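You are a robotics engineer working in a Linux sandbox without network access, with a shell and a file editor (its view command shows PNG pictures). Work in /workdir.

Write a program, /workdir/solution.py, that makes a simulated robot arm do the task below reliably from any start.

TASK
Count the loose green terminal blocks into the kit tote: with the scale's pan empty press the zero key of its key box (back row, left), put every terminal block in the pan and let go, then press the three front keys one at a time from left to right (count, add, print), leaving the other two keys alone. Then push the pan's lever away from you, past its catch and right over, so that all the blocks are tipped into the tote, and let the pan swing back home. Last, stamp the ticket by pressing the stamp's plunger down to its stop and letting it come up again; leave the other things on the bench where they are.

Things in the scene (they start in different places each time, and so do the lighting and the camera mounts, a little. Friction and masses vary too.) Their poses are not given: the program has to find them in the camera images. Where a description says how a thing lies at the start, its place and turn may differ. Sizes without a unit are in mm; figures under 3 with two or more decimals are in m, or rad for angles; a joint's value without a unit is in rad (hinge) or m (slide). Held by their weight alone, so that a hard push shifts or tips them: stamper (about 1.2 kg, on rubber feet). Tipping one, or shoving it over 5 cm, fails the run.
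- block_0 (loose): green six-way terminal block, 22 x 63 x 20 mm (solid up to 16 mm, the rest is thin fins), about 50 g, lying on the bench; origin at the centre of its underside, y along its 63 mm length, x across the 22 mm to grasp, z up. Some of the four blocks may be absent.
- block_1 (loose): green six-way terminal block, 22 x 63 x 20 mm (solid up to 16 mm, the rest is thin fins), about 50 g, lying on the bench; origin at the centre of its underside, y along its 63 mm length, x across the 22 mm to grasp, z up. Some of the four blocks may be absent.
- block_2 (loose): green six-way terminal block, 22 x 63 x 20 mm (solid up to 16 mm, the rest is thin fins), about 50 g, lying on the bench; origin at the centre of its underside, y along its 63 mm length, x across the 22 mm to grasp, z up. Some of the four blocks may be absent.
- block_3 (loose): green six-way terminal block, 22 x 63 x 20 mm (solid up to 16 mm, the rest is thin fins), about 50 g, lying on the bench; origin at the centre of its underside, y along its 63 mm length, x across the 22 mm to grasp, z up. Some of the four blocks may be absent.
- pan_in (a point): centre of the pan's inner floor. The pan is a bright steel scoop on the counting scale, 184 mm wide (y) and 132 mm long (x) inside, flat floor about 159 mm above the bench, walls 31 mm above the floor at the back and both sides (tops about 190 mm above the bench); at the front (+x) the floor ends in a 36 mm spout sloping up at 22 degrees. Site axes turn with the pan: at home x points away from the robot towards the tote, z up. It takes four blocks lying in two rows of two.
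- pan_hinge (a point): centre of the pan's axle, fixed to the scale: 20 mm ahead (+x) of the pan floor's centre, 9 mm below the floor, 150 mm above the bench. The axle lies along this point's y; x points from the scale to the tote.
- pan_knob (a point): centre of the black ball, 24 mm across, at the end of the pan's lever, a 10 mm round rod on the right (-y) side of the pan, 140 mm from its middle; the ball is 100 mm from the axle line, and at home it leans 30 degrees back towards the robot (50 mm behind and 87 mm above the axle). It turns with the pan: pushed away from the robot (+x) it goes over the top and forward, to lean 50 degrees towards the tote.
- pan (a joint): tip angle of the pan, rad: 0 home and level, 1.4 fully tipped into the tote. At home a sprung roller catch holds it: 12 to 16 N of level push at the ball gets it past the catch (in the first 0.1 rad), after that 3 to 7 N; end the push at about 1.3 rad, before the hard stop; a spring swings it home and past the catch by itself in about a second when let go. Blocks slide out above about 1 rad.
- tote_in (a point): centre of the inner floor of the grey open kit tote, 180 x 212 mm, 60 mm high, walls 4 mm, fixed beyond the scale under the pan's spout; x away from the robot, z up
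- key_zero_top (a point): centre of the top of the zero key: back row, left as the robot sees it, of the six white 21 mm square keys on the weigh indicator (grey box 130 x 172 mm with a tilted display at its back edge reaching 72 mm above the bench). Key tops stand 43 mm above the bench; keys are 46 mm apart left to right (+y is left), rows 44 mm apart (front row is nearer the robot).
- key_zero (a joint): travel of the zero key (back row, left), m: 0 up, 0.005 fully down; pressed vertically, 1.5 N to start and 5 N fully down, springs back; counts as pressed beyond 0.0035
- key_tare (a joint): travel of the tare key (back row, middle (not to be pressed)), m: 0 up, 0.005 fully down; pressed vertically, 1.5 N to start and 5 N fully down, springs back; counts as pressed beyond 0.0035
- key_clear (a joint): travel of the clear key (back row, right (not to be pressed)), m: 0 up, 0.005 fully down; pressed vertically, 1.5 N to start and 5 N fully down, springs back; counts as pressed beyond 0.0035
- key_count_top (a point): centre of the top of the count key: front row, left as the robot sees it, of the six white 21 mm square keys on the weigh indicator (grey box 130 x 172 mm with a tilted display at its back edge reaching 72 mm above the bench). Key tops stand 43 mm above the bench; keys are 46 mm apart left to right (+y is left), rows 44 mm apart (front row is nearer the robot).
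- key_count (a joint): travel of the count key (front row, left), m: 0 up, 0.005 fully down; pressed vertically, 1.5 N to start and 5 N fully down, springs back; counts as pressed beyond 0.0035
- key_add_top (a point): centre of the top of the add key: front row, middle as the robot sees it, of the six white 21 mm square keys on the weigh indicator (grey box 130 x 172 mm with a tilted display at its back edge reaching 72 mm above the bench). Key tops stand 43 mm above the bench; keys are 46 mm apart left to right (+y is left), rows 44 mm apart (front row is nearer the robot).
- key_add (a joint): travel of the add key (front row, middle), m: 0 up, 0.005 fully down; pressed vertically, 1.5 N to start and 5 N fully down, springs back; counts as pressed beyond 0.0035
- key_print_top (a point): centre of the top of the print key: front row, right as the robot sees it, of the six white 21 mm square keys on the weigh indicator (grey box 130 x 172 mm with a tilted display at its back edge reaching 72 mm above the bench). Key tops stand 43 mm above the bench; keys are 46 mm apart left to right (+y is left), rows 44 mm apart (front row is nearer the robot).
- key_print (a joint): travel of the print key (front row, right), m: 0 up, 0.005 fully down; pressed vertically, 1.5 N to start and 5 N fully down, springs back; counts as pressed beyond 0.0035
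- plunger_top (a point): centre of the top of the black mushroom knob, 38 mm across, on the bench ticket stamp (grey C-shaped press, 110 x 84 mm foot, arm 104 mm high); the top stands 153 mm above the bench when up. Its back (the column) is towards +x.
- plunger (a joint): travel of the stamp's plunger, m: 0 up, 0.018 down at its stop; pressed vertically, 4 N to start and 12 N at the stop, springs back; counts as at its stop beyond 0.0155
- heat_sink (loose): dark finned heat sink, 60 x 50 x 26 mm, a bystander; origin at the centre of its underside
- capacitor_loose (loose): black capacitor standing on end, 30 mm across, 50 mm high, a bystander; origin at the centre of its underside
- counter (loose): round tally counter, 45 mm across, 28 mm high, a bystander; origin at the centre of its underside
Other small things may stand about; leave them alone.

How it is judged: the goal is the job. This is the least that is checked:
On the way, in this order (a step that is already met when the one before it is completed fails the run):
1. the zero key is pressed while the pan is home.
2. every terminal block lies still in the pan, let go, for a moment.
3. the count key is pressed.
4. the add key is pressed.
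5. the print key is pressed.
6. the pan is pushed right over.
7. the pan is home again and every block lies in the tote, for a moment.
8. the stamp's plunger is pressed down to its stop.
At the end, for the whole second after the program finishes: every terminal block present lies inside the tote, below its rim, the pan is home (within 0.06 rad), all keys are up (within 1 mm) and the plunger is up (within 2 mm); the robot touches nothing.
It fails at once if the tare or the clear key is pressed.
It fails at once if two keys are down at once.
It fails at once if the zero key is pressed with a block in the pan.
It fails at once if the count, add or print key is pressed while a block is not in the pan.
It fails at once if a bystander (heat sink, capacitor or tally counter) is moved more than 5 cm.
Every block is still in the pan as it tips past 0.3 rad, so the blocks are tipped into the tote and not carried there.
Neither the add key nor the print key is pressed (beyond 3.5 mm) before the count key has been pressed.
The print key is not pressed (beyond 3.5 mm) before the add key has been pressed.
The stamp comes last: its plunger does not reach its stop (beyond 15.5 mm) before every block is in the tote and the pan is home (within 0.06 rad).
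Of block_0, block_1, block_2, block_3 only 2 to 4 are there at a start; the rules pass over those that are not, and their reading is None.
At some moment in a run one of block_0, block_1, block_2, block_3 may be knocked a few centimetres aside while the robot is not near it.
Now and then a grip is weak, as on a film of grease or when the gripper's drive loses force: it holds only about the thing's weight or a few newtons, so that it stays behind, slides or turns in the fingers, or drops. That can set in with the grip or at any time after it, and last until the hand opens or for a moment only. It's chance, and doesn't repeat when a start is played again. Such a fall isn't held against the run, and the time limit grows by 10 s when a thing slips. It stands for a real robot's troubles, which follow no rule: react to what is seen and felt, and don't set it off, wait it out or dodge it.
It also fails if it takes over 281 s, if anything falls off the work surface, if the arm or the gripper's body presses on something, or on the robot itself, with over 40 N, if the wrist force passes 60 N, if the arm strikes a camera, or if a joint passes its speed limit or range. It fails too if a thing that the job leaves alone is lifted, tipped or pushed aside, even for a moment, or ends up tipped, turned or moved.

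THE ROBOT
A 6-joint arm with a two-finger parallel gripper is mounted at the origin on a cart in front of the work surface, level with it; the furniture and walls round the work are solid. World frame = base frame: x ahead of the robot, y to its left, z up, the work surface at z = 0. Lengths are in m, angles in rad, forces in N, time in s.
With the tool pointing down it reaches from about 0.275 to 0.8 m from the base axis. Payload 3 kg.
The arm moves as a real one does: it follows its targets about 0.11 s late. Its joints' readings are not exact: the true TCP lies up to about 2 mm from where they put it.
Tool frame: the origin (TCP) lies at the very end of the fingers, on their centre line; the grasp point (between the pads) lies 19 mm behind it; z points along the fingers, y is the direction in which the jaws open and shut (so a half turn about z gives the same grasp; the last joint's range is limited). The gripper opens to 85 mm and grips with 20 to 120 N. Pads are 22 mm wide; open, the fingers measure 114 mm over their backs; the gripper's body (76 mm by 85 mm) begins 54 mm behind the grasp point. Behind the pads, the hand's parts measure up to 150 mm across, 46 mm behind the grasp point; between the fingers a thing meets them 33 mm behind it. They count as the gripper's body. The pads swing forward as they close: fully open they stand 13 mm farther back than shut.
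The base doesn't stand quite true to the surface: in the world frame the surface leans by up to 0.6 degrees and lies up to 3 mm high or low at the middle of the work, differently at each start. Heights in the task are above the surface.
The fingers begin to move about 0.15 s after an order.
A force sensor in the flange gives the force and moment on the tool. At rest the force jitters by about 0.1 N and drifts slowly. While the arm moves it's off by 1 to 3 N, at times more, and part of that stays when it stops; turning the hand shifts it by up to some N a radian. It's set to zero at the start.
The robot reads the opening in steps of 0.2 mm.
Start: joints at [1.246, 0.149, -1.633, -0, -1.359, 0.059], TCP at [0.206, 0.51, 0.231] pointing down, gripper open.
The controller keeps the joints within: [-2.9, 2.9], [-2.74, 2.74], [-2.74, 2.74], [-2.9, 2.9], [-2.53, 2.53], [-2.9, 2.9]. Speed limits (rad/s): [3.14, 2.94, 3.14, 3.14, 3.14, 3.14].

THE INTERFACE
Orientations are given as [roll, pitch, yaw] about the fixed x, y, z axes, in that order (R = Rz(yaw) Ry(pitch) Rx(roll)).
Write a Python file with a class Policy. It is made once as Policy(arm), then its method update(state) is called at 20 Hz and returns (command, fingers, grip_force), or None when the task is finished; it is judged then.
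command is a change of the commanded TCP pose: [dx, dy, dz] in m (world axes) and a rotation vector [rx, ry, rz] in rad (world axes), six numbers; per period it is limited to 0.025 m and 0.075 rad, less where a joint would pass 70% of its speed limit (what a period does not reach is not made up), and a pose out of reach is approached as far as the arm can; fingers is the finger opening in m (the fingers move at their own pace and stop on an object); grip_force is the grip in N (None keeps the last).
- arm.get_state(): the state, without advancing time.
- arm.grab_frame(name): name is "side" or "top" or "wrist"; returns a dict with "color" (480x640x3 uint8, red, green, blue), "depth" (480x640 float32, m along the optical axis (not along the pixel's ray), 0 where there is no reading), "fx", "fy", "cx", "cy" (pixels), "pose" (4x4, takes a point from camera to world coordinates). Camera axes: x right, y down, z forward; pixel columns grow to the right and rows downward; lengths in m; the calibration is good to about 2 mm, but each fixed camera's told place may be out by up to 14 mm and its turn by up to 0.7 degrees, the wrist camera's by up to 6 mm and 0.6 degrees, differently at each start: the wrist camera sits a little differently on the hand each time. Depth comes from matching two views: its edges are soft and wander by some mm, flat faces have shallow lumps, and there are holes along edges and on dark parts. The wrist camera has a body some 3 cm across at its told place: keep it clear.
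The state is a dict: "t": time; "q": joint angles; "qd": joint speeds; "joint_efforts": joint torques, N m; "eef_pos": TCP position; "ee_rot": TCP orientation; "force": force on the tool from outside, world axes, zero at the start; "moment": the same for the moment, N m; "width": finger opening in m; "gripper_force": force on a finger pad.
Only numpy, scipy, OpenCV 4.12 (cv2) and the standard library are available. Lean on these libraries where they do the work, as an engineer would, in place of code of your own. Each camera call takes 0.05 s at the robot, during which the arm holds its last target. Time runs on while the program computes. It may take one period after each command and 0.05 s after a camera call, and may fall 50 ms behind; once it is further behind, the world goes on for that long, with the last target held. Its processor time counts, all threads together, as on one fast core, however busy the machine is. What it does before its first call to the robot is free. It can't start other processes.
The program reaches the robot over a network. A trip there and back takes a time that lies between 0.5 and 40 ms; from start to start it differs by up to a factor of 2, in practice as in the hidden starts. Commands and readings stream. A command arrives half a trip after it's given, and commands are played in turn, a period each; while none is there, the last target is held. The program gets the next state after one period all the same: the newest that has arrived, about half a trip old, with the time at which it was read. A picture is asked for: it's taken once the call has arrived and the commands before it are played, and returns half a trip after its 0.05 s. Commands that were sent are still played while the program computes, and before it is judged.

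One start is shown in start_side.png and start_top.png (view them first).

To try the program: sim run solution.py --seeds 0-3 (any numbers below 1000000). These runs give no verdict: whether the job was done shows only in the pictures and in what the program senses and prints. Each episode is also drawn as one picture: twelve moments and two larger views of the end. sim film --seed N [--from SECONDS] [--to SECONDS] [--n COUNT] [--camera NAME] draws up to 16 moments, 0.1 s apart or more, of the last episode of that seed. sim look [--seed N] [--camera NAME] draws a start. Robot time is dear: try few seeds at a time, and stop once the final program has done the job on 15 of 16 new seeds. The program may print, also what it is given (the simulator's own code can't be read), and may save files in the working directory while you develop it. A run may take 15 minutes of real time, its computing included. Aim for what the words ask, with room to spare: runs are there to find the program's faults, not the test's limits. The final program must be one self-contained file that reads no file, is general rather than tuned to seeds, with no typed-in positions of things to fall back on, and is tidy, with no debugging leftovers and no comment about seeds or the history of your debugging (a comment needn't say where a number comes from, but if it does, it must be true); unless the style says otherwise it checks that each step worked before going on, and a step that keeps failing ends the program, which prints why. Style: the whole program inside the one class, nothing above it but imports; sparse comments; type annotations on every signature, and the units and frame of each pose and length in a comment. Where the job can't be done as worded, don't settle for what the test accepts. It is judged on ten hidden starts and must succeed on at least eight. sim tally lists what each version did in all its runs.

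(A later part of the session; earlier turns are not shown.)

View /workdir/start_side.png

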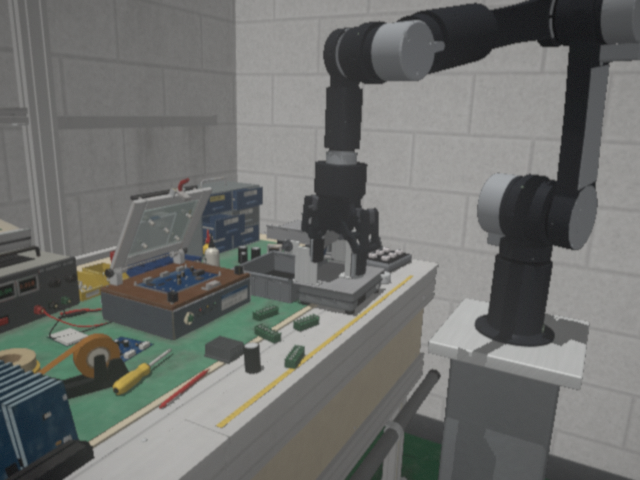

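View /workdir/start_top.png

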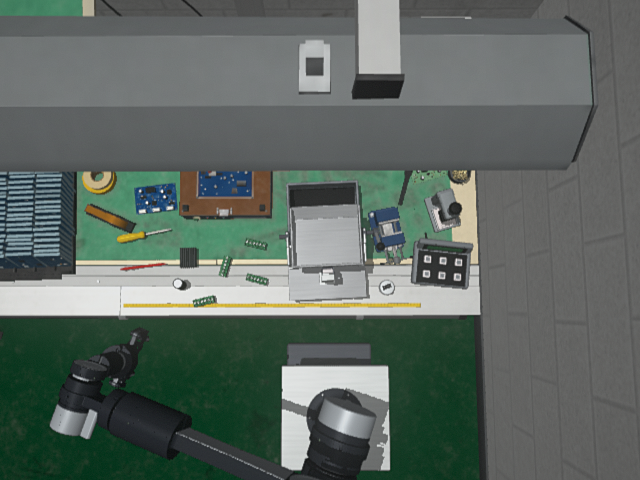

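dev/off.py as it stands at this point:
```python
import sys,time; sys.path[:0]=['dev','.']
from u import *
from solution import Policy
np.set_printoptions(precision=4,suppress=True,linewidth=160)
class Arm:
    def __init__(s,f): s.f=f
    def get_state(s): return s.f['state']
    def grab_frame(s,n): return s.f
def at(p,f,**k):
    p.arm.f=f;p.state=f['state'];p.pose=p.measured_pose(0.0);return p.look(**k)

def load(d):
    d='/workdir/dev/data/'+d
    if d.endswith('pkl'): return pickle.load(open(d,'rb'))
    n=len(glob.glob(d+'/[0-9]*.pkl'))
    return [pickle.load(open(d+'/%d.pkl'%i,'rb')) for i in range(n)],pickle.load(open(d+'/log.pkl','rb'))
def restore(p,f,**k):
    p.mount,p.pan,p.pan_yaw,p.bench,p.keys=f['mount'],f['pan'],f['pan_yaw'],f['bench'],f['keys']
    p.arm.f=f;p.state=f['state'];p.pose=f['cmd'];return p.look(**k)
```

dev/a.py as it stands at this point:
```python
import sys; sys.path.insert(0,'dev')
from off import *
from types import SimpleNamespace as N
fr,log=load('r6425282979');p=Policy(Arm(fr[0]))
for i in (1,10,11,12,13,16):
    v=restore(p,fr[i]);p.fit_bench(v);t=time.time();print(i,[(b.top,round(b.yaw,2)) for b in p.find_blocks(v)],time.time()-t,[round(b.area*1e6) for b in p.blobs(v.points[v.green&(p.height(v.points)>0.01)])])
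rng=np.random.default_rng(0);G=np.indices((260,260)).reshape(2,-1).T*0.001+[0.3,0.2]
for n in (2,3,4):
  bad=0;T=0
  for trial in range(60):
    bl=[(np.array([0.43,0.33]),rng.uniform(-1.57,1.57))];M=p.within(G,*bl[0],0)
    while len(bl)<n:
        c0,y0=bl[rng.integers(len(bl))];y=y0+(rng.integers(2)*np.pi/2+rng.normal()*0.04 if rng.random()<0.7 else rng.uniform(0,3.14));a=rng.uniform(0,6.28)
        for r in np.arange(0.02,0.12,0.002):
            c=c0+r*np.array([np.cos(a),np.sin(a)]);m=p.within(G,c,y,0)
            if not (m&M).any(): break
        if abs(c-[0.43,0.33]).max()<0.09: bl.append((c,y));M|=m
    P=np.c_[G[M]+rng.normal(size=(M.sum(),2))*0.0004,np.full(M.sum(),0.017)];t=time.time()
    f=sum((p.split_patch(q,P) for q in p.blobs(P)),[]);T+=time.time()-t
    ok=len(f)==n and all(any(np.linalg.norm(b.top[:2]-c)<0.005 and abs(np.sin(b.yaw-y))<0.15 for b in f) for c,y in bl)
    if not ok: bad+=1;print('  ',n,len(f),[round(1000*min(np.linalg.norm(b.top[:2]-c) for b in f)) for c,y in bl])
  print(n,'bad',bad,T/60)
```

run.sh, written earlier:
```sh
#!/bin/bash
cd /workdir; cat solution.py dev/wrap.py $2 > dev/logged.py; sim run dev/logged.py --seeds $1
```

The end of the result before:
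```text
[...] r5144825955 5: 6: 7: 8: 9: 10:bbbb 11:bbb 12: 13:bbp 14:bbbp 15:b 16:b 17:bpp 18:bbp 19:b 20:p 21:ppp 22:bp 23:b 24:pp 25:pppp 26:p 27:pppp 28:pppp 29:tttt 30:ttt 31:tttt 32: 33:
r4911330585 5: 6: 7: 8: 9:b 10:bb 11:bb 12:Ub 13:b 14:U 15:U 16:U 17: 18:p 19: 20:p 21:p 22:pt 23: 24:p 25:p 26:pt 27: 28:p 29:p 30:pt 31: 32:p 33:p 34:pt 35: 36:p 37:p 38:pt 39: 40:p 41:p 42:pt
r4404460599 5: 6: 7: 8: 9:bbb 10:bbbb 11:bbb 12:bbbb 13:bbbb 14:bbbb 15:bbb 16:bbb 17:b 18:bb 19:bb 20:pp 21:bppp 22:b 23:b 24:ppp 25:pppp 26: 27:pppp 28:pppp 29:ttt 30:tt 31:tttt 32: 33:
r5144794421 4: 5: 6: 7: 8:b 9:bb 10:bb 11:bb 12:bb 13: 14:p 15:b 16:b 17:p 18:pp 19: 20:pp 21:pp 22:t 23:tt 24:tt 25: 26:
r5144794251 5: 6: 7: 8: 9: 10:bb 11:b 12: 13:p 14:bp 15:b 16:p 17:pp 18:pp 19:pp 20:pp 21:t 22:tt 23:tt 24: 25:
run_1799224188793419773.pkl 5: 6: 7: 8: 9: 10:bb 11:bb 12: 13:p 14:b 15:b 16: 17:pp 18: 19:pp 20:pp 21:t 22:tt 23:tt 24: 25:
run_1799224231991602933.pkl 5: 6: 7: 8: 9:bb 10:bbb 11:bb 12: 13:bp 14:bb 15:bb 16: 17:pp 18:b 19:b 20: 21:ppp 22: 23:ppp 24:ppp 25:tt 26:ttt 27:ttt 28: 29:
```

```bash
cd /workdir; sim run solution.py --seeds 1009,2000-2006 | grep -v -e drawn -e printed:
```

```text
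seed 1009: ran (106.95 s, 3.12 s of it while the program computed)
  peaks (forces smoothed over 0.04 s; joint_speed as a share of its limit): {'wrist_N': 24.88, 'joint_speed': 0.42}
    Done: 2 blocks counted into the tote and the ticket stamped.
seed 2000: ran (172.77 s, 9.22 s of it while the program computed)
  peaks (forces smoothed over 0.04 s; joint_speed as a share of its limit): {'wrist_N': 22.51, 'joint_speed': 0.57}
    A block is not as it was seen before: planning again.
    No block is in sight with room to grasp it.
    A block is not as it was seen before: planning again.
    No block is in sight with room to grasp it.
    A block is not as it was seen before: planning again.
    No block is in sight with room to grasp it.
    A block is not as it was seen before: planning again.
    A block is not as it was seen before: planning again.
    A block is not as it was seen before: planning again.
    A block is not as it was seen before: planning again.
    A block is not as it was seen before: planning again.
    A block is not as it was seen before: planning again.
    A block is not as it was seen before: planning again.
    A block is not as it was seen before: planning again.
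    A block is not as it was seen before: planning again.
    A block is not as it was seen before: planning again.
    A block is not as it was seen before: planning again.
    A block is not as it was seen before: planning again.
    A block is not as it was seen before: planning again.
    A block is not as it was seen before: planning again.
    A block is not as it was seen before: planning again.
    A block is not as it was seen before: planning again.
    A block is not as it was seen before: planning again.
    A block is not as it was seen before: planning again.
    A block is not as it was seen before: planning again.
    Stopped: not every block could be found and put in the pan.
seed 2001: ran (149.87 s, 6.53 s of it while the program computed)
  peaks (forces smoothed over 0.04 s; joint_speed as a share of its limit): {'wrist_N': 22.9, 'joint_speed': 0.44}
    Done: 4 blocks counted into the tote and the ticket stamped.
seed 2002: ran (148.03 s, 6.28 s of it while the program computed)
  peaks (forces smoothed over 0.04 s; joint_speed as a share of its limit): {'wrist_N': 23.12, 'joint_speed': 0.5}
    Done: 4 blocks counted into the tote and the ticket stamped.
seed 2003: ran (126.52 s, 3.78 s of it while the program computed)
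  peaks (forces smoothed over 0.04 s; joint_speed as a share of its limit): {'wrist_N': 27.21, 'joint_speed': 0.46}
    Done: 3 blocks counted into the tote and the ticket stamped.
seed 2004: ran (51.63 s, 1.56 s of it while the program computed)
  peaks (forces smoothed over 0.04 s; joint_speed as a share of its limit): {'wrist_N': 19.82, 'joint_speed': 0.52}
    Stopped: the arm can't reach its target.
seed 2005: ran (119.55 s, 2.88 s of it while the program computed)
  peaks (forces smoothed over 0.04 s; joint_speed as a share of its limit): {'wrist_N': 23.21, 'joint_speed': 0.47}
    A block is not as it was seen before: planning again.
    No block is in sight with room to grasp it.
    A block slipped out of the fingers: looking for it.
    Done: 2 blocks counted into the tote and the ticket stamped.
seed 2006: ran (108.64 s, 2.35 s of it while the program computed)
  peaks (forces smoothed over 0.04 s; joint_speed as a share of its limit): {'wrist_N': 23.68, 'joint_speed': 0.46}
    Done: 2 blocks counted into the tote and the ticket stamped.
8 run
```

```bash
cd /workdir; python3 - <<'E'
w=open('dev/wrap.py').read()
w+='''    def plan_grasp(s,b,solid):
        g=super().plan_grasp(b,solid); s.say('   plan',b.top,'%.2f'%b.yaw,getattr(g,'pose',None),getattr(g,'opening',None),'%.4f'%g.clearance); return g
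'''
open('dev/wrap.py','w').write(w)
E
cat > dev/cut.py <<'E'

_Logged=Policy
class Policy(_Logged):
    TRIES=3
    def press_key(s,name,slack):
        if name!='zero': raise RuntimeError('cut')
        return (yield from super().press_key(name,slack))
    def approach(s,*a):
        s._n=getattr(s,'_n',0)
        r=yield from super().approach(*a)
        s._n+= r is None
        if s._n>=4: raise RuntimeError('cut')
        return r
E
dev/run.sh 2000,2004 dev/cut.py | tee dev/last.txt
```

```text
seed 2000: ran (97.41 s, 5.32 s of it while the program computed)
  peaks (forces smoothed over 0.04 s; joint_speed as a share of its limit): {'wrist_N': 22.25, 'joint_speed': 0.57}
  printed:
    /workdir/dev/data/r7896405995
    2.1 [f1] bench [[377.0, 374.0, 21.0], [429.0, 304.0, 21.0], [457.0, 403.0, 20.0]]
    4.5 [f2] pan [0.4787 0.0525 0.1648] -0.012 []
    14.8 [f7] mount [ 1.6851 -1.3259 -0.5058] [-0.0025 -0.0034 -0.0018] total 3
    22.0 [f7] zero key depth 9.0 yaw 0.52 clr 0.012
    25.2 [f9] pan [0.4796 0.0511 0.1611] -0.004 []
    27.3 [f10] bench []
    29.2 [f11] pan [0.4796 0.0521 0.1611] 0.002 []
    30.7 [f12]    plan [0.3729 0.3718 0.0182] 0.60 [0.3729 0.3718 0.0048 3.1416 0.     0.6046] 0.042 0.0100
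    30.7 [f12]    plan [0.4319 0.305  0.018 ] 0.13 [0.4319 0.305  0.0047 3.1416 0.     0.1312] 0.042 0.0100
    A block is not as it was seen before: planning again.
    No block is in sight with room to grasp it.
    36.1 [f14] bench []
    37.9 [f15] pan [0.4796 0.0516 0.1611] -0.008 []
    39.8 [f16]    plan [0.3723 0.3722 0.018 ] 0.66 [0.3723 0.3722 0.0047 3.1416 0.     0.6617] 0.042 0.0100
    39.8 [f16]    plan [0.4321 0.3049 0.018 ] 0.14 [0.4321 0.3049 0.0046 3.1416 0.     0.141 ] 0.042 0.0100
    A block is not as it was seen before: planning again.
    No block is in sight with room to grasp it.
    45.1 [f18] bench []
    47.0 [f19] pan [0.4793 0.0516 0.1611] -0.002 []
    48.7 [f20]    plan [0.3739 0.3728 0.0182] 0.62 [0.3739 0.3728 0.0049 3.1416 0.     0.6248] 0.042 0.0100
    48.7 [f20]    plan [0.4323 0.3051 0.0182] 0.12 [0.4323 0.3051 0.0049 3.1416 0.     0.1205] 0.042 0.0100
    A block is not as it was seen before: planning again.
    No block is in sight with room to grasp it.
    54.0 [f22] bench []
    55.9 [f23] pan [0.4795 0.0515 0.161 ] 0.000 []
    57.7 [f24]    plan [0.3733 0.3717 0.0182] 0.61 [0.3651 0.366  0.0049 3.1416 0.     0.6057] 0.042 0.0087
    57.7 [f24]    plan [0.4296 0.3513 0.0177] -0.37 [ 0.4203  0.3549  0.0044  3.1416  0.     -0.3681] 0.042 0.0080
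    A block is not as it was seen before: planning again.
    60.3 [f25]    plan [0.4307 0.3498 0.0163] -0.36 [ 0.4328  0.3496  0.0116  3.2616 -0.5    -0.3593] 0.042 0.0033
    68.8 [f26] pick True [ 0.4336  0.3485  0.0115  3.2616 -0.5    -0.3593] clr 0.0033 0.042 0.020832
    75.6 [f27] place True [-0.0265 -0.0471  0.0133] [ 3.1416 -0.5    -1.5707] w 0.0208
    79.8 [f28] pan [0.4794 0.0514 0.1611] -0.005 []
    81.7 [f29] bench []
    83.5 [f30] pan [0.4795 0.0517 0.1611] -0.000 []
    85.0 [f31]    plan [0.3737 0.3725 0.0183] 0.61 [0.3737 0.3725 0.005  3.1416 0.     0.6149] 0.042 0.0100
    A block is not as it was seen before: planning again.
    87.7 [f32]    plan [0.4583 0.403  0.0158] -1.22 [ 0.4583  0.403   0.0025  3.1416  0.     -1.219 ] 0.042 0.0100
    A block is not as it was seen before: planning again.
    91.2 [f33]    plan [0.4619 0.394  0.0162] -1.22 [ 0.4619  0.394   0.0029  3.1416  0.     -1.2188] 0.042 0.0100
    A block is not as it was seen before: planning again.
    Stopped: cut.
seed 2004: ran (52.29 s, 2.12 s of it while the program computed)
  peaks (forces smoothed over 0.04 s; joint_speed as a share of its limit): {'wrist_N': 19.42, 'joint_speed': 0.51}
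  printed:
    /workdir/dev/data/r7896404780
    2.1 [f1] bench [[391.0, 380.0, 17.0], [465.0, 203.0, 15.0]]
    4.4 [f2] pan [0.5272 0.0331 0.158 ] 0.015 []
    14.6 [f7] mount [2.3277 0.2025 0.076 ] [0.0003 0.0031 0.0004] total 2
    21.1 [f7] zero key depth 2.7 yaw 0.00 clr 0.022
    24.2 [f9] pan [0.5271 0.0298 0.1602] 0.021 []
    26.1 [f10] bench [[391.0, 378.0, 20.0], [465.0, 199.0, 18.0]]
    26.1 [f10]    plan [0.3905 0.3781 0.0195] 0.84 [ 0.3905  0.3781 -0.      3.1416  0.     -0.7285] 0.078 0.0100
    26.1 [f10]    plan [0.4652 0.1991 0.018 ] -0.43 [ 0.4675  0.198   0.0111  3.1416 -0.62   -0.431 ] 0.042 0.0096
    31.9 [f11] pick True [ 0.393   0.378  -0.0003  3.1416  0.     -0.7285] clr 0.0100 0.078 0.061194
    39.0 [f12] place True [-0.027  -0.03   -0.0015] [3.1416 0.     0.0207] w 0.0612
    41.7 [f13] pan [0.5269 0.0298 0.1603] 0.021 [[-27.0, -28.0, 17.0]]
    43.6 [f14] bench [[465.0, 199.0, 18.0]]
    43.6 [f14]    plan [0.4651 0.1993 0.0182] -0.45 [ 0.4674  0.1982  0.0113  3.1416 -0.62   -0.4486] 0.042 0.0100
    Stopped: the arm can't reach its target.
seed 2000 drawn, picture: /workdir/pics/film_36_2000.png
seed 2004 drawn, picture: /workdir/pics/film_36_2004.png
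2 run
```

```bash
cd /workdir; cat > dev/a.py <<'E'
import sys; sys.path.insert(0,'dev')
from off import *
fr,log=load('r7896405995');p=Policy(Arm(fr[0]));ims=[]
for i in (1,10,13):
    c=fr[i]['color'][...,::-1].copy();g=c.copy();g[p.is_green(fr[i]['color'])]=(255,0,255);ims.append(np.vstack([c,g]))
cv2.imwrite('dev/o.png',np.hstack(ims))
fr,log=load('r7896404780')
for s,c,o in log[880:1020:4]: print('%.2f'%s['t'],s['q'].round(2),(s['eef_pos']-c[:3]).round(4),c.round(3),s['force'].round(1))
E
python3 dev/a.py
```

View /workdir/dev/o.png

```text
47.46 [ 0.81  0.13 -2.32 -0.96 -0.74  2.01] [0.0018 0.0022 0.0016] [ 0.451  0.204  0.036  3.142 -0.62  -0.449] [-1.3 -2.4  0.3]
47.66 [ 0.81  0.13 -2.32 -0.96 -0.74  2.01] [0.0006 0.0007 0.0005] [ 0.453  0.206  0.037  3.145 -0.621 -0.45 ] [-1.4 -2.5  0.3]
47.86 [ 0.81  0.13 -2.32 -0.96 -0.74  2.01] [ 0.0007  0.001  -0.0044] [ 0.451  0.204  0.041  3.142 -0.62  -0.449] [ 0.3 -1.3  0.4]
48.06 [ 0.81  0.11 -2.32 -0.95 -0.74  1.99] [-0.0004 -0.0005 -0.0196] [ 0.451  0.204  0.061  3.142 -0.62  -0.449] [-0.7 -1.  -0.5]
48.26 [ 0.81  0.06 -2.32 -0.9  -0.78  1.93] [-0.0023 -0.0061 -0.0214] [ 0.451  0.204  0.081  3.142 -0.62  -0.449] [-1.1 -1.7 -0.6]
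48.46 [ 0.82  0.02 -2.31 -0.86 -0.82  1.88] [-0.0015 -0.0037 -0.0199] [ 0.451  0.204  0.101  3.142 -0.62  -0.449] [-1.1 -1.9 -0.9]
48.66 [ 0.82 -0.02 -2.3  -0.83 -0.86  1.83] [-0.0015 -0.0022 -0.0194] [ 0.451  0.204  0.121  3.142 -0.62  -0.449] [-1.1 -2.2 -0.1]
48.86 [ 0.83 -0.06 -2.28 -0.79 -0.89  1.78] [-0.0016 -0.0017 -0.0193] [ 0.451  0.204  0.141  3.142 -0.62  -0.449] [-1.4 -1.7 -0.1]
49.06 [ 0.83 -0.09 -2.27 -0.77 -0.93  1.74] [-0.0015 -0.0016 -0.0192] [ 0.451  0.204  0.161  3.142 -0.62  -0.449] [-0.3 -1.9 -0.6]
49.26 [ 0.83 -0.12 -2.25 -0.74 -0.97  1.7 ] [-0.0015 -0.0016 -0.0192] [ 0.451  0.204  0.181  3.142 -0.62  -0.449] [-0.3 -2.1 -0.4]
49.46 [ 0.84 -0.15 -2.23 -0.72 -1.01  1.66] [-0.0015 -0.0016 -0.0192] [ 0.451  0.204  0.201  3.142 -0.62  -0.449] [-0.2 -1.8 -0.4]
49.66 [ 0.84 -0.18 -2.2  -0.7  -1.04  1.63] [-0.0015 -0.0016 -0.0192] [ 0.451  0.204  0.221  3.142 -0.62  -0.449] [-1.3 -1.  -0.6]
49.86 [ 0.84 -0.2  -2.18 -0.68 -1.08  1.59] [-0.0015 -0.0016 -0.0192] [ 0.451  0.204  0.241  3.142 -0.62  -0.449] [-1.1 -1.8 -1. ]
50.06 [ 0.84 -0.22 -2.15 -0.67 -1.12  1.56] [-0.0015 -0.0016 -0.0192] [ 0.451  0.204  0.261  3.142 -0.62  -0.449] [-0.2 -1.2 -1.1]
50.26 [ 0.84 -0.24 -2.12 -0.66 -1.15  1.53] [-0.0015 -0.0016 -0.0192] [ 0.451  0.204  0.281  3.142 -0.62  -0.449] [-0.8 -1.9 -0.3]
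50.46 [ 0.84 -0.25 -2.09 -0.65 -1.19  1.5 ] [-0.0015 -0.0016 -0.0192] [ 0.451  0.204  0.301  3.142 -0.62  -0.449] [-0.5 -1.2 -0.9]
50.66 [ 0.84 -0.26 -2.06 -0.64 -1.22  1.48] [-0.0015 -0.0016 -0.0083] [ 0.451  0.204  0.31   3.142 -0.62  -0.449] [-0.1 -1.6 -0.4]
50.86 [ 0.84 -0.27 -2.05 -0.63 -1.24  1.47] [-0.0014 -0.0015 -0.0006] [ 0.451  0.204  0.31   3.142 -0.62  -0.449] [-0.7 -2.  -0.4]
```

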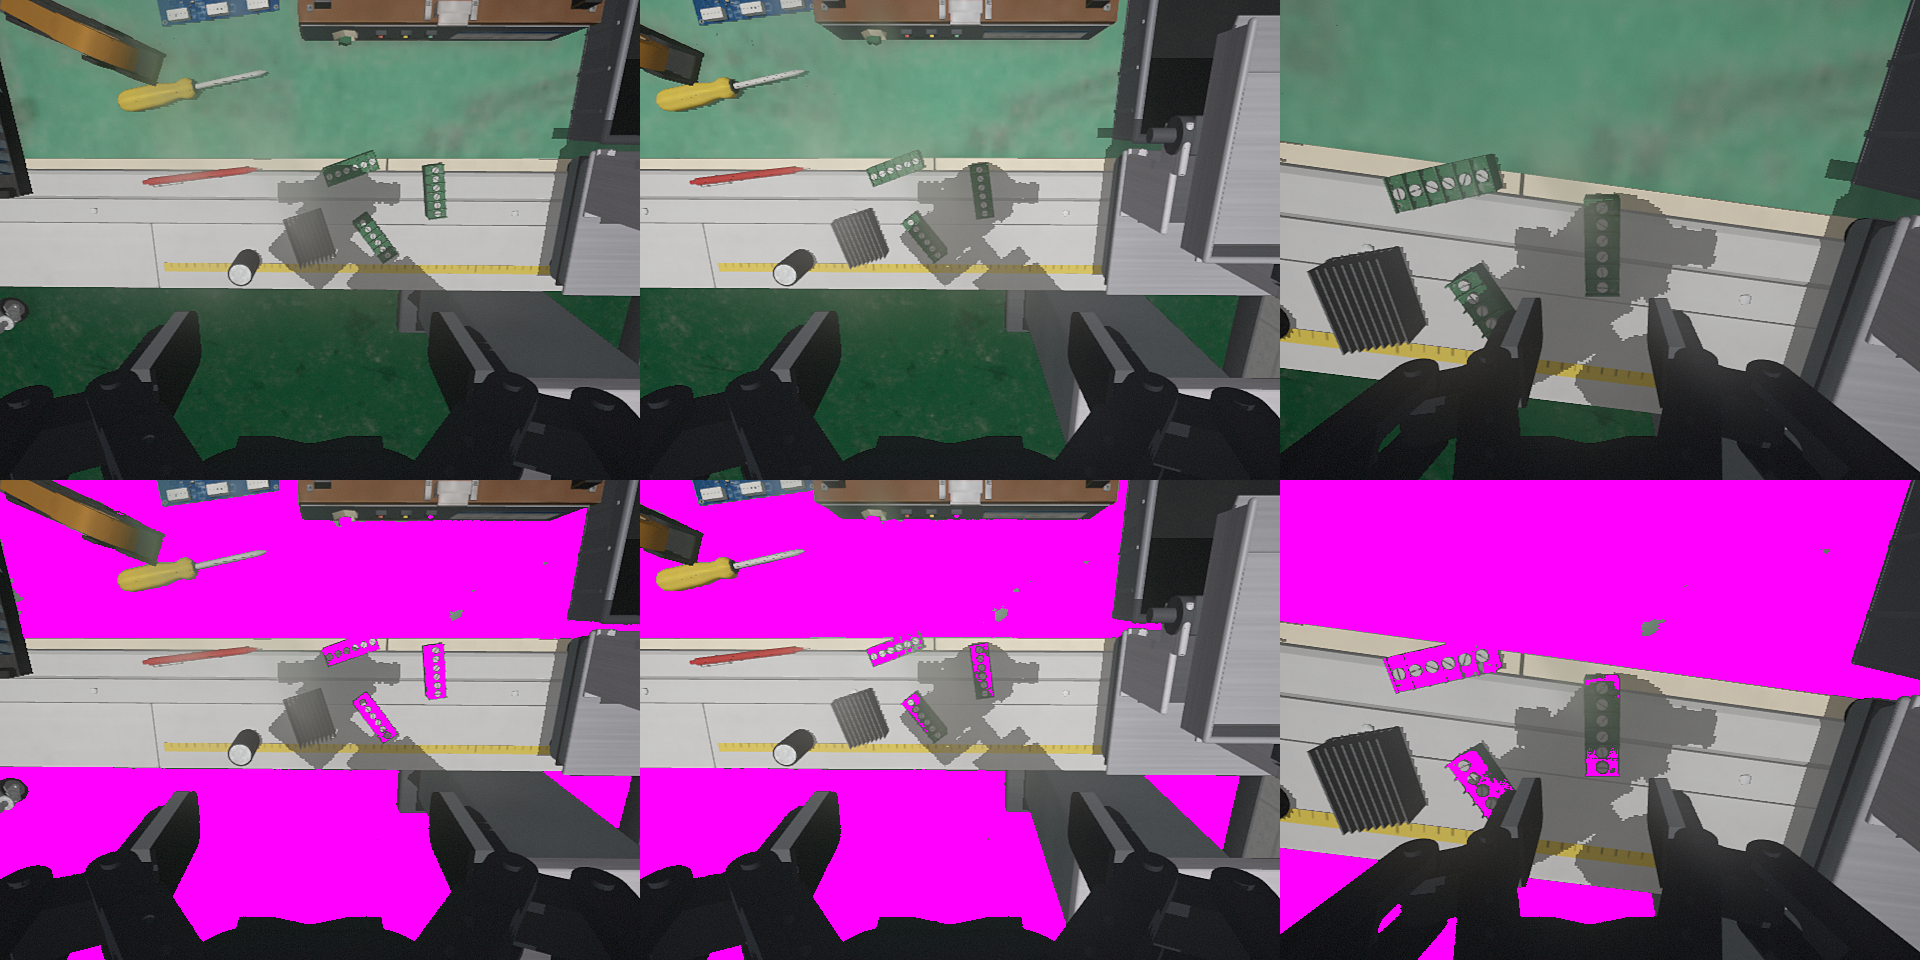

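```bash
cd /workdir; cat > dev/a.py <<'E'
import sys,os; sys.path.insert(0,'dev')
from off import *
fr,log=load('r7896404780')
for s,c,o in log[826:884:3]: print('%.2f'%s['t'],abs(s['qd']).max().round(3),(s['eef_pos']-c[:3]).round(4),c.round(3))
class P(Policy):
    @staticmethod
    def is_green(color):
        light = cv2.pow(cv2.blur(color, (3, 3)).astype(np.float32), 2.2)
        glare = cv2.GaussianBlur(cv2.resize(light, (80, 60), interpolation=cv2.INTER_AREA), (0, 0), 3.0)
        color = cv2.pow(np.maximum(light - 0.11 * cv2.resize(glare, (640, 480)), 0.3 * light), 1 / 2.2) + 12.0
        ratios = color[..., 1:2] / color[..., ::2]
        sample, level = ratios[::8, ::8], color[::8, ::8, 1]
        greys = sample[(abs(sample - 1.0) < 0.15).all(2) & (level > 70) & (level < 250)]
        tint = np.median(greys, axis=0) if len(greys) > 50 else np.ones(2)
        return ((ratios/tint-1)/[0.19,0.09]).min(2)
R=[]
for d in sorted(os.listdir('dev/data')):
    if not d.startswith('r'): continue
    try: fr,log=load(d)
    except Exception: continue
    p=P(Arm(fr[0]))
    for i,f in enumerate(fr):
        if f['name']!='wrist' or f['cmd'][1]<0.15: continue
        v=restore(p,f);p.fit_bench(v);h=p.height(v.points);m=(h>0.010)&(h<0.030)
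        pts=np.c_[v.points[m],v.green[m]]
        for b in p.blobs(pts,7):
            if b.area<0.0006: continue
            r=cv2.minAreaRect(np.argwhere(b.mask).astype(np.float32));dims=sorted(r[1])
            R.append((*b.centre.round(3),round(b.area*1e6),round(dims[0]),round(dims[1]),*np.percentile(b.points[:,3],[25,50,75]).round(2),round(1000*np.median(p.height(b.points[:,:3]))),d[-5:],i))
pickle.dump(R,open('dev/R.pkl','wb'))
lone=[r for r in R if 18<=r[3]<=28 and 56<=r[4]<=70];hs=[r for r in R if 44<=r[3]<=58 and 54<=r[4]<=70];oth=[r for r in R if r not in lone and r not in hs]
f=lambda r:' '.join(map(str,r))
print('LONE',len(lone),np.percentile([r[2:5] for r in lone],[0,5,50,95,100],axis=0));[print(f(r)) for r in sorted(lone,key=lambda r:r[7])[:25]]
print('HS',len(hs),np.percentile([r[2:5] for r in hs],[0,5,50,95,100],axis=0));[print(f(r)) for r in sorted(hs,key=lambda r:-r[7])[:10]]
print('OTHER',len(oth));[print(f(r)) for r in sorted(oth,key=lambda r:-r[7])[:70]]
E
python3 dev/a.py
```

```text
44.60 1.45 [0.005  0.0169 0.0339] [ 0.416  0.228  0.246  3.142 -0.589 -0.426]
44.75 1.057 [0.0028 0.0087 0.0482] [ 0.415  0.223  0.207  3.142 -0.62  -0.449]
44.90 0.652 [0.002  0.0037 0.0603] [ 0.415  0.223  0.162  3.142 -0.62  -0.449]
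45.05 0.555 [0.002  0.0038 0.0547] [ 0.415  0.223  0.124  3.142 -0.62  -0.449]
45.20 0.451 [0.0012 0.005  0.0368] [ 0.415  0.223  0.101  3.142 -0.62  -0.449]
45.35 0.28 [0.0003 0.0062 0.0173] [ 0.415  0.223  0.093  3.142 -0.62  -0.449]
45.50 0.074 [-0.0002  0.0046  0.0041] [ 0.415  0.223  0.093  3.142 -0.62  -0.449]
45.65 0.019 [0.0001 0.0024 0.002 ] [ 0.415  0.223  0.093  3.142 -0.62  -0.449]
45.96 0.005 [-0.002   0.0019  0.005 ] [ 0.417  0.222  0.089  3.142 -0.62  -0.449]
46.11 0.135 [-0.0097  0.0061  0.0169] [ 0.427  0.217  0.074  3.142 -0.62  -0.449]
46.26 0.318 [-0.0137  0.0085  0.0232] [ 0.438  0.211  0.056  3.142 -0.62  -0.449]
46.41 0.335 [-0.0125  0.0069  0.0199] [ 0.448  0.206  0.041  3.142 -0.62  -0.449]
46.56 0.251 [-0.0064  0.0014  0.0069] [ 0.451  0.204  0.036  3.142 -0.62  -0.449]
46.71 0.052 [-0.0026 -0.0026 -0.0016] [ 0.451  0.204  0.036  3.142 -0.62  -0.449]
46.86 0.012 [-0.0007 -0.0008 -0.0006] [ 0.45   0.203  0.035  3.137 -0.62  -0.446]
47.01 0.033 [-0.0004 -0.0006 -0.0004] [ 0.451  0.204  0.036  3.142 -0.62  -0.449]
47.16 0.015 [0.0016 0.0019 0.0014] [ 0.451  0.204  0.036  3.142 -0.62  -0.449]
47.31 0.002 [0.0012 0.0014 0.0011] [ 0.452  0.205  0.037  3.143 -0.62  -0.45 ]
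47.46 0.004 [0.0018 0.0022 0.0016] [ 0.451  0.204  0.036  3.142 -0.62  -0.449]
47.61 0.003 [0.0018 0.0022 0.0016] [ 0.451  0.204  0.036  3.142 -0.62  -0.449]
LONE 210 [[ 763.     18.     57.  ]
 [1278.25   22.     63.  ]
 [1434.5    24.     66.  ]
 [1584.65   27.     69.  ]
 [1760.     28.     70.  ]]
0.538 0.605 1204 26 66 -0.69 -0.66 -0.64 20 60599 26
0.485 0.29 763 18 64 -0.99 -0.61 -0.35 20 94421 16
0.542 0.598 1034 25 57 -0.62 -0.52 -0.33 19 03965 11
0.373 0.371 1499 24 68 0.29 0.5 0.74 17 05995 32
0.372 0.371 1422 24 64 0.26 0.42 0.76 16 05995 14
0.372 0.371 1414 24 66 0.26 0.43 0.77 17 05995 22
0.374 0.371 1489 23 68 0.34 0.58 0.8 17 05995 25
0.371 0.371 1460 26 65 0.27 0.46 0.81 17 05995 18
0.372 0.371 1478 26 65 0.26 0.46 0.81 17 05995 29
0.373 0.371 1509 26 66 0.26 0.44 0.83 17 05995 10
0.43 0.303 1457 23 67 0.4 0.63 0.89 17 05995 13
0.431 0.303 1433 23 68 0.41 0.63 0.9 17 05995 21
0.43 0.303 1427 22 67 0.43 0.65 0.93 17 05995 17
0.431 0.304 1252 22 63 0.47 0.82 1.13 16 05995 18
0.431 0.307 1273 22 64 0.5 0.83 1.17 16 05995 22
0.431 0.304 1314 23 64 0.48 0.85 1.21 16 05995 10
0.431 0.303 1281 22 64 0.5 0.89 1.23 16 05995 14
0.457 0.405 1325 23 64 0.56 1.01 1.33 16 05995 10
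0.458 0.405 1464 23 68 0.72 1.06 1.33 17 05995 33
0.456 0.405 1347 24 64 0.51 0.98 1.34 17 05995 29
0.456 0.405 1300 22 66 0.6 1.03 1.38 16 05995 18
0.457 0.405 1338 23 66 0.59 1.05 1.39 16 05995 14
0.457 0.405 1353 24 66 0.57 1.04 1.39 16 05995 22
0.432 0.349 1458 24 66 0.65 1.14 1.42 17 05995 26
0.458 0.405 1474 23 69 0.73 1.2 1.48 17 05995 34
HS 103 [[1572.    44.    55. ]
 [1774.9   49.    60. ]
 [3008.    52.    63. ]
 [3323.    55.    68. ]
 [3482.    57.    70. ]]
0.471 0.375 3274 55 64 -0.05 0.12 0.36 22 5.pkl 14
0.516 0.353 3134 55 63 -0.61 -0.4 0.35 20 03965 37
0.515 0.358 3294 53 66 -0.06 0.1 0.31 21 03965 17
0.47 0.374 2894 52 61 -0.01 0.1 0.25 15 5.pkl 13
0.47 0.375 2926 50 61 -0.01 0.09 0.24 15 5.pkl 9
0.47 0.374 2955 52 61 -0.04 0.07 0.23 15 5.pkl 17
0.516 0.357 3082 55 62 -0.14 -0.02 0.21 19 03965 35
0.47 0.37 2946 51 63 -0.03 0.07 0.21 15 5.pkl 1
0.514 0.358 3098 51 66 -0.16 -0.07 0.08 17 03965 36
0.37 0.451 3010 51 63 -0.03 0.02 0.03 16 05995 1
OTHER 96
0.45 0.358 2985 65 95 1.7 4.52 5.39 16 82979 11
0.45 0.357 3104 66 97 1.7 4.4 5.25 17 82979 13
0.452 0.217 1651 26 71 1.76 3.05 5.03 17 60599 13
0.486 0.419 1118 27 49 1.36 3.89 4.58 16 60599 11
0.456 0.219 1109 24 72 1.47 3.34 4.51 17 60599 11
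0.531 0.505 1508 33 68 0.88 3.71 4.49 16 25955 23
0.491 0.454 1574 24 72 1.58 2.89 4.47 17 3.pkl 11
0.53 0.506 1762 40 69 0.78 3.14 4.44 16 25955 11
0.642 0.041 3093 38 140 3.1 3.97 4.32 18 03965 36
0.381 0.277 1869 30 68 0.76 1.78 3.87 17 03965 11
0.508 0.319 5721 63 146 -0.15 0.02 2.77 16 03965 15
0.505 0.318 5345 63 152 -0.16 0.03 2.75 14 03965 14
0.387 0.384 744 27 32 0.59 1.13 1.98 17 05995 13
0.388 0.384 701 28 29 0.59 1.16 1.98 17 05995 21
0.386 0.383 806 29 35 0.58 1.13 1.95 17 05995 17
0.512 0.335 3999 61 117 -0.2 -0.08 1.37 13 03965 12
0.515 0.331 4971 68 119 -0.47 -0.22 1.28 18 03965 13
0.543 0.621 2292 52 95 -0.51 -0.43 0.48 19 05995 1
0.544 0.616 2448 54 95 -0.61 -0.53 0.2 19 5.pkl 1
0.545 0.62 2585 56 94 -0.61 -0.52 0.14 19 5.pkl 13
0.545 0.621 2564 55 95 -0.6 -0.53 0.13 19 5.pkl 9
0.544 0.62 2547 55 93 -0.61 -0.53 0.11 19 5.pkl 17
0.496 0.348 613 23 41 -0.5 -0.32 0.1 18 03965 19
0.394 0.344 3416 52 71 -0.32 -0.21 -0.1 22 94251 11
0.367 0.232 1816 41 83 -0.41 -0.3 -0.11 18 82979 13
0.545 0.617 2381 54 85 -0.59 -0.41 -0.17 19 03965 10
0.542 0.617 2291 63 80 -0.58 -0.42 -0.17 20 03965 37
0.545 0.618 2443 55 90 -0.59 -0.41 -0.18 19 03965 12
0.545 0.618 2393 53 87 -0.59 -0.41 -0.18 19 03965 16
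0.545 0.617 2401 55 86 -0.6 -0.42 -0.18 19 03965 22
0.545 0.619 2440 55 91 -0.59 -0.43 -0.2 19 03965 18
0.545 0.617 2370 54 85 -0.6 -0.42 -0.2 19 03965 26
0.358 0.234 3206 51 73 -0.52 -0.32 -0.2 18 82979 11
0.42 0.332 742 17 54 -0.45 -0.3 -0.21 24 94251 15
0.373 0.324 3558 54 71 -0.6 -0.39 -0.22 23 30585 11
0.538 0.616 1847 27 90 -0.6 -0.45 -0.25 20 03965 14
0.534 0.626 1868 26 98 -0.6 -0.47 -0.28 20 03965 1
0.492 0.367 1016 29 50 -0.95 -0.52 -0.3 23 94828 19
0.54 0.62 2292 66 76 -0.64 -0.51 -0.31 19 25955 1
0.545 0.619 2665 54 112 -0.67 -0.55 -0.31 19 25955 14
0.544 0.622 2546 53 99 -0.69 -0.56 -0.35 19 25955 18
0.544 0.621 2544 54 99 -0.69 -0.57 -0.36 19 25955 10
0.545 0.621 2590 55 96 -0.68 -0.56 -0.36 19 25955 22
0.543 0.622 2435 54 97 -0.68 -0.58 -0.36 19 25955 26
0.543 0.621 2463 54 98 -0.66 -0.56 -0.39 20 25955 23
0.496 0.359 668 18 54 -1.09 -0.61 -0.41 22 94828 11
0.542 0.62 2398 52 96 -0.62 -0.56 -0.53 20 94828 11
0.545 0.62 2492 55 94 -0.63 -0.59 -0.53 19 05995 22
0.546 0.613 2061 55 77 -0.86 -0.65 -0.54 19 94251 10
0.538 0.609 1440 28 74 -0.69 -0.62 -0.55 20 94251 14
0.546 0.613 2066 55 76 -0.86 -0.65 -0.55 19 94251 18
0.545 0.619 2556 55 95 -0.64 -0.59 -0.55 19 05995 10
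0.545 0.621 2485 55 96 -0.63 -0.59 -0.55 19 05995 14
0.545 0.62 2533 55 93 -0.64 -0.59 -0.55 19 05995 18
0.544 0.62 2549 55 95 -0.64 -0.59 -0.55 19 05995 29
0.54 0.626 2383 66 75 -0.78 -0.66 -0.56 19 94251 1
0.535 0.617 2398 54 92 -0.79 -0.66 -0.56 19 94421 1
0.546 0.614 2475 57 93 -0.73 -0.61 -0.57 19 30585 1
0.541 0.619 2500 55 94 -0.8 -0.63 -0.57 19 3.pkl 1
0.546 0.622 2660 57 96 -0.83 -0.63 -0.57 19 3.pkl 10
0.548 0.611 2055 55 76 -0.8 -0.62 -0.58 19 30585 10
0.548 0.612 2109 57 76 -0.83 -0.62 -0.58 18 30585 12
0.547 0.61 2018 54 80 -0.79 -0.62 -0.58 18 30585 15
0.548 0.612 2100 57 76 -0.8 -0.62 -0.58 18 30585 19
0.548 0.611 2106 56 81 -0.8 -0.62 -0.58 19 30585 23
0.547 0.611 2033 56 79 -0.79 -0.62 -0.58 19 30585 27
0.548 0.61 2096 57 74 -0.78 -0.62 -0.58 19 30585 35
0.548 0.611 2074 57 74 -0.81 -0.62 -0.58 19 30585 39
0.544 0.621 2574 56 93 -0.9 -0.7 -0.58 19 94421 9
0.544 0.622 2597 55 95 -0.89 -0.7 -0.58 19 94421 11
```

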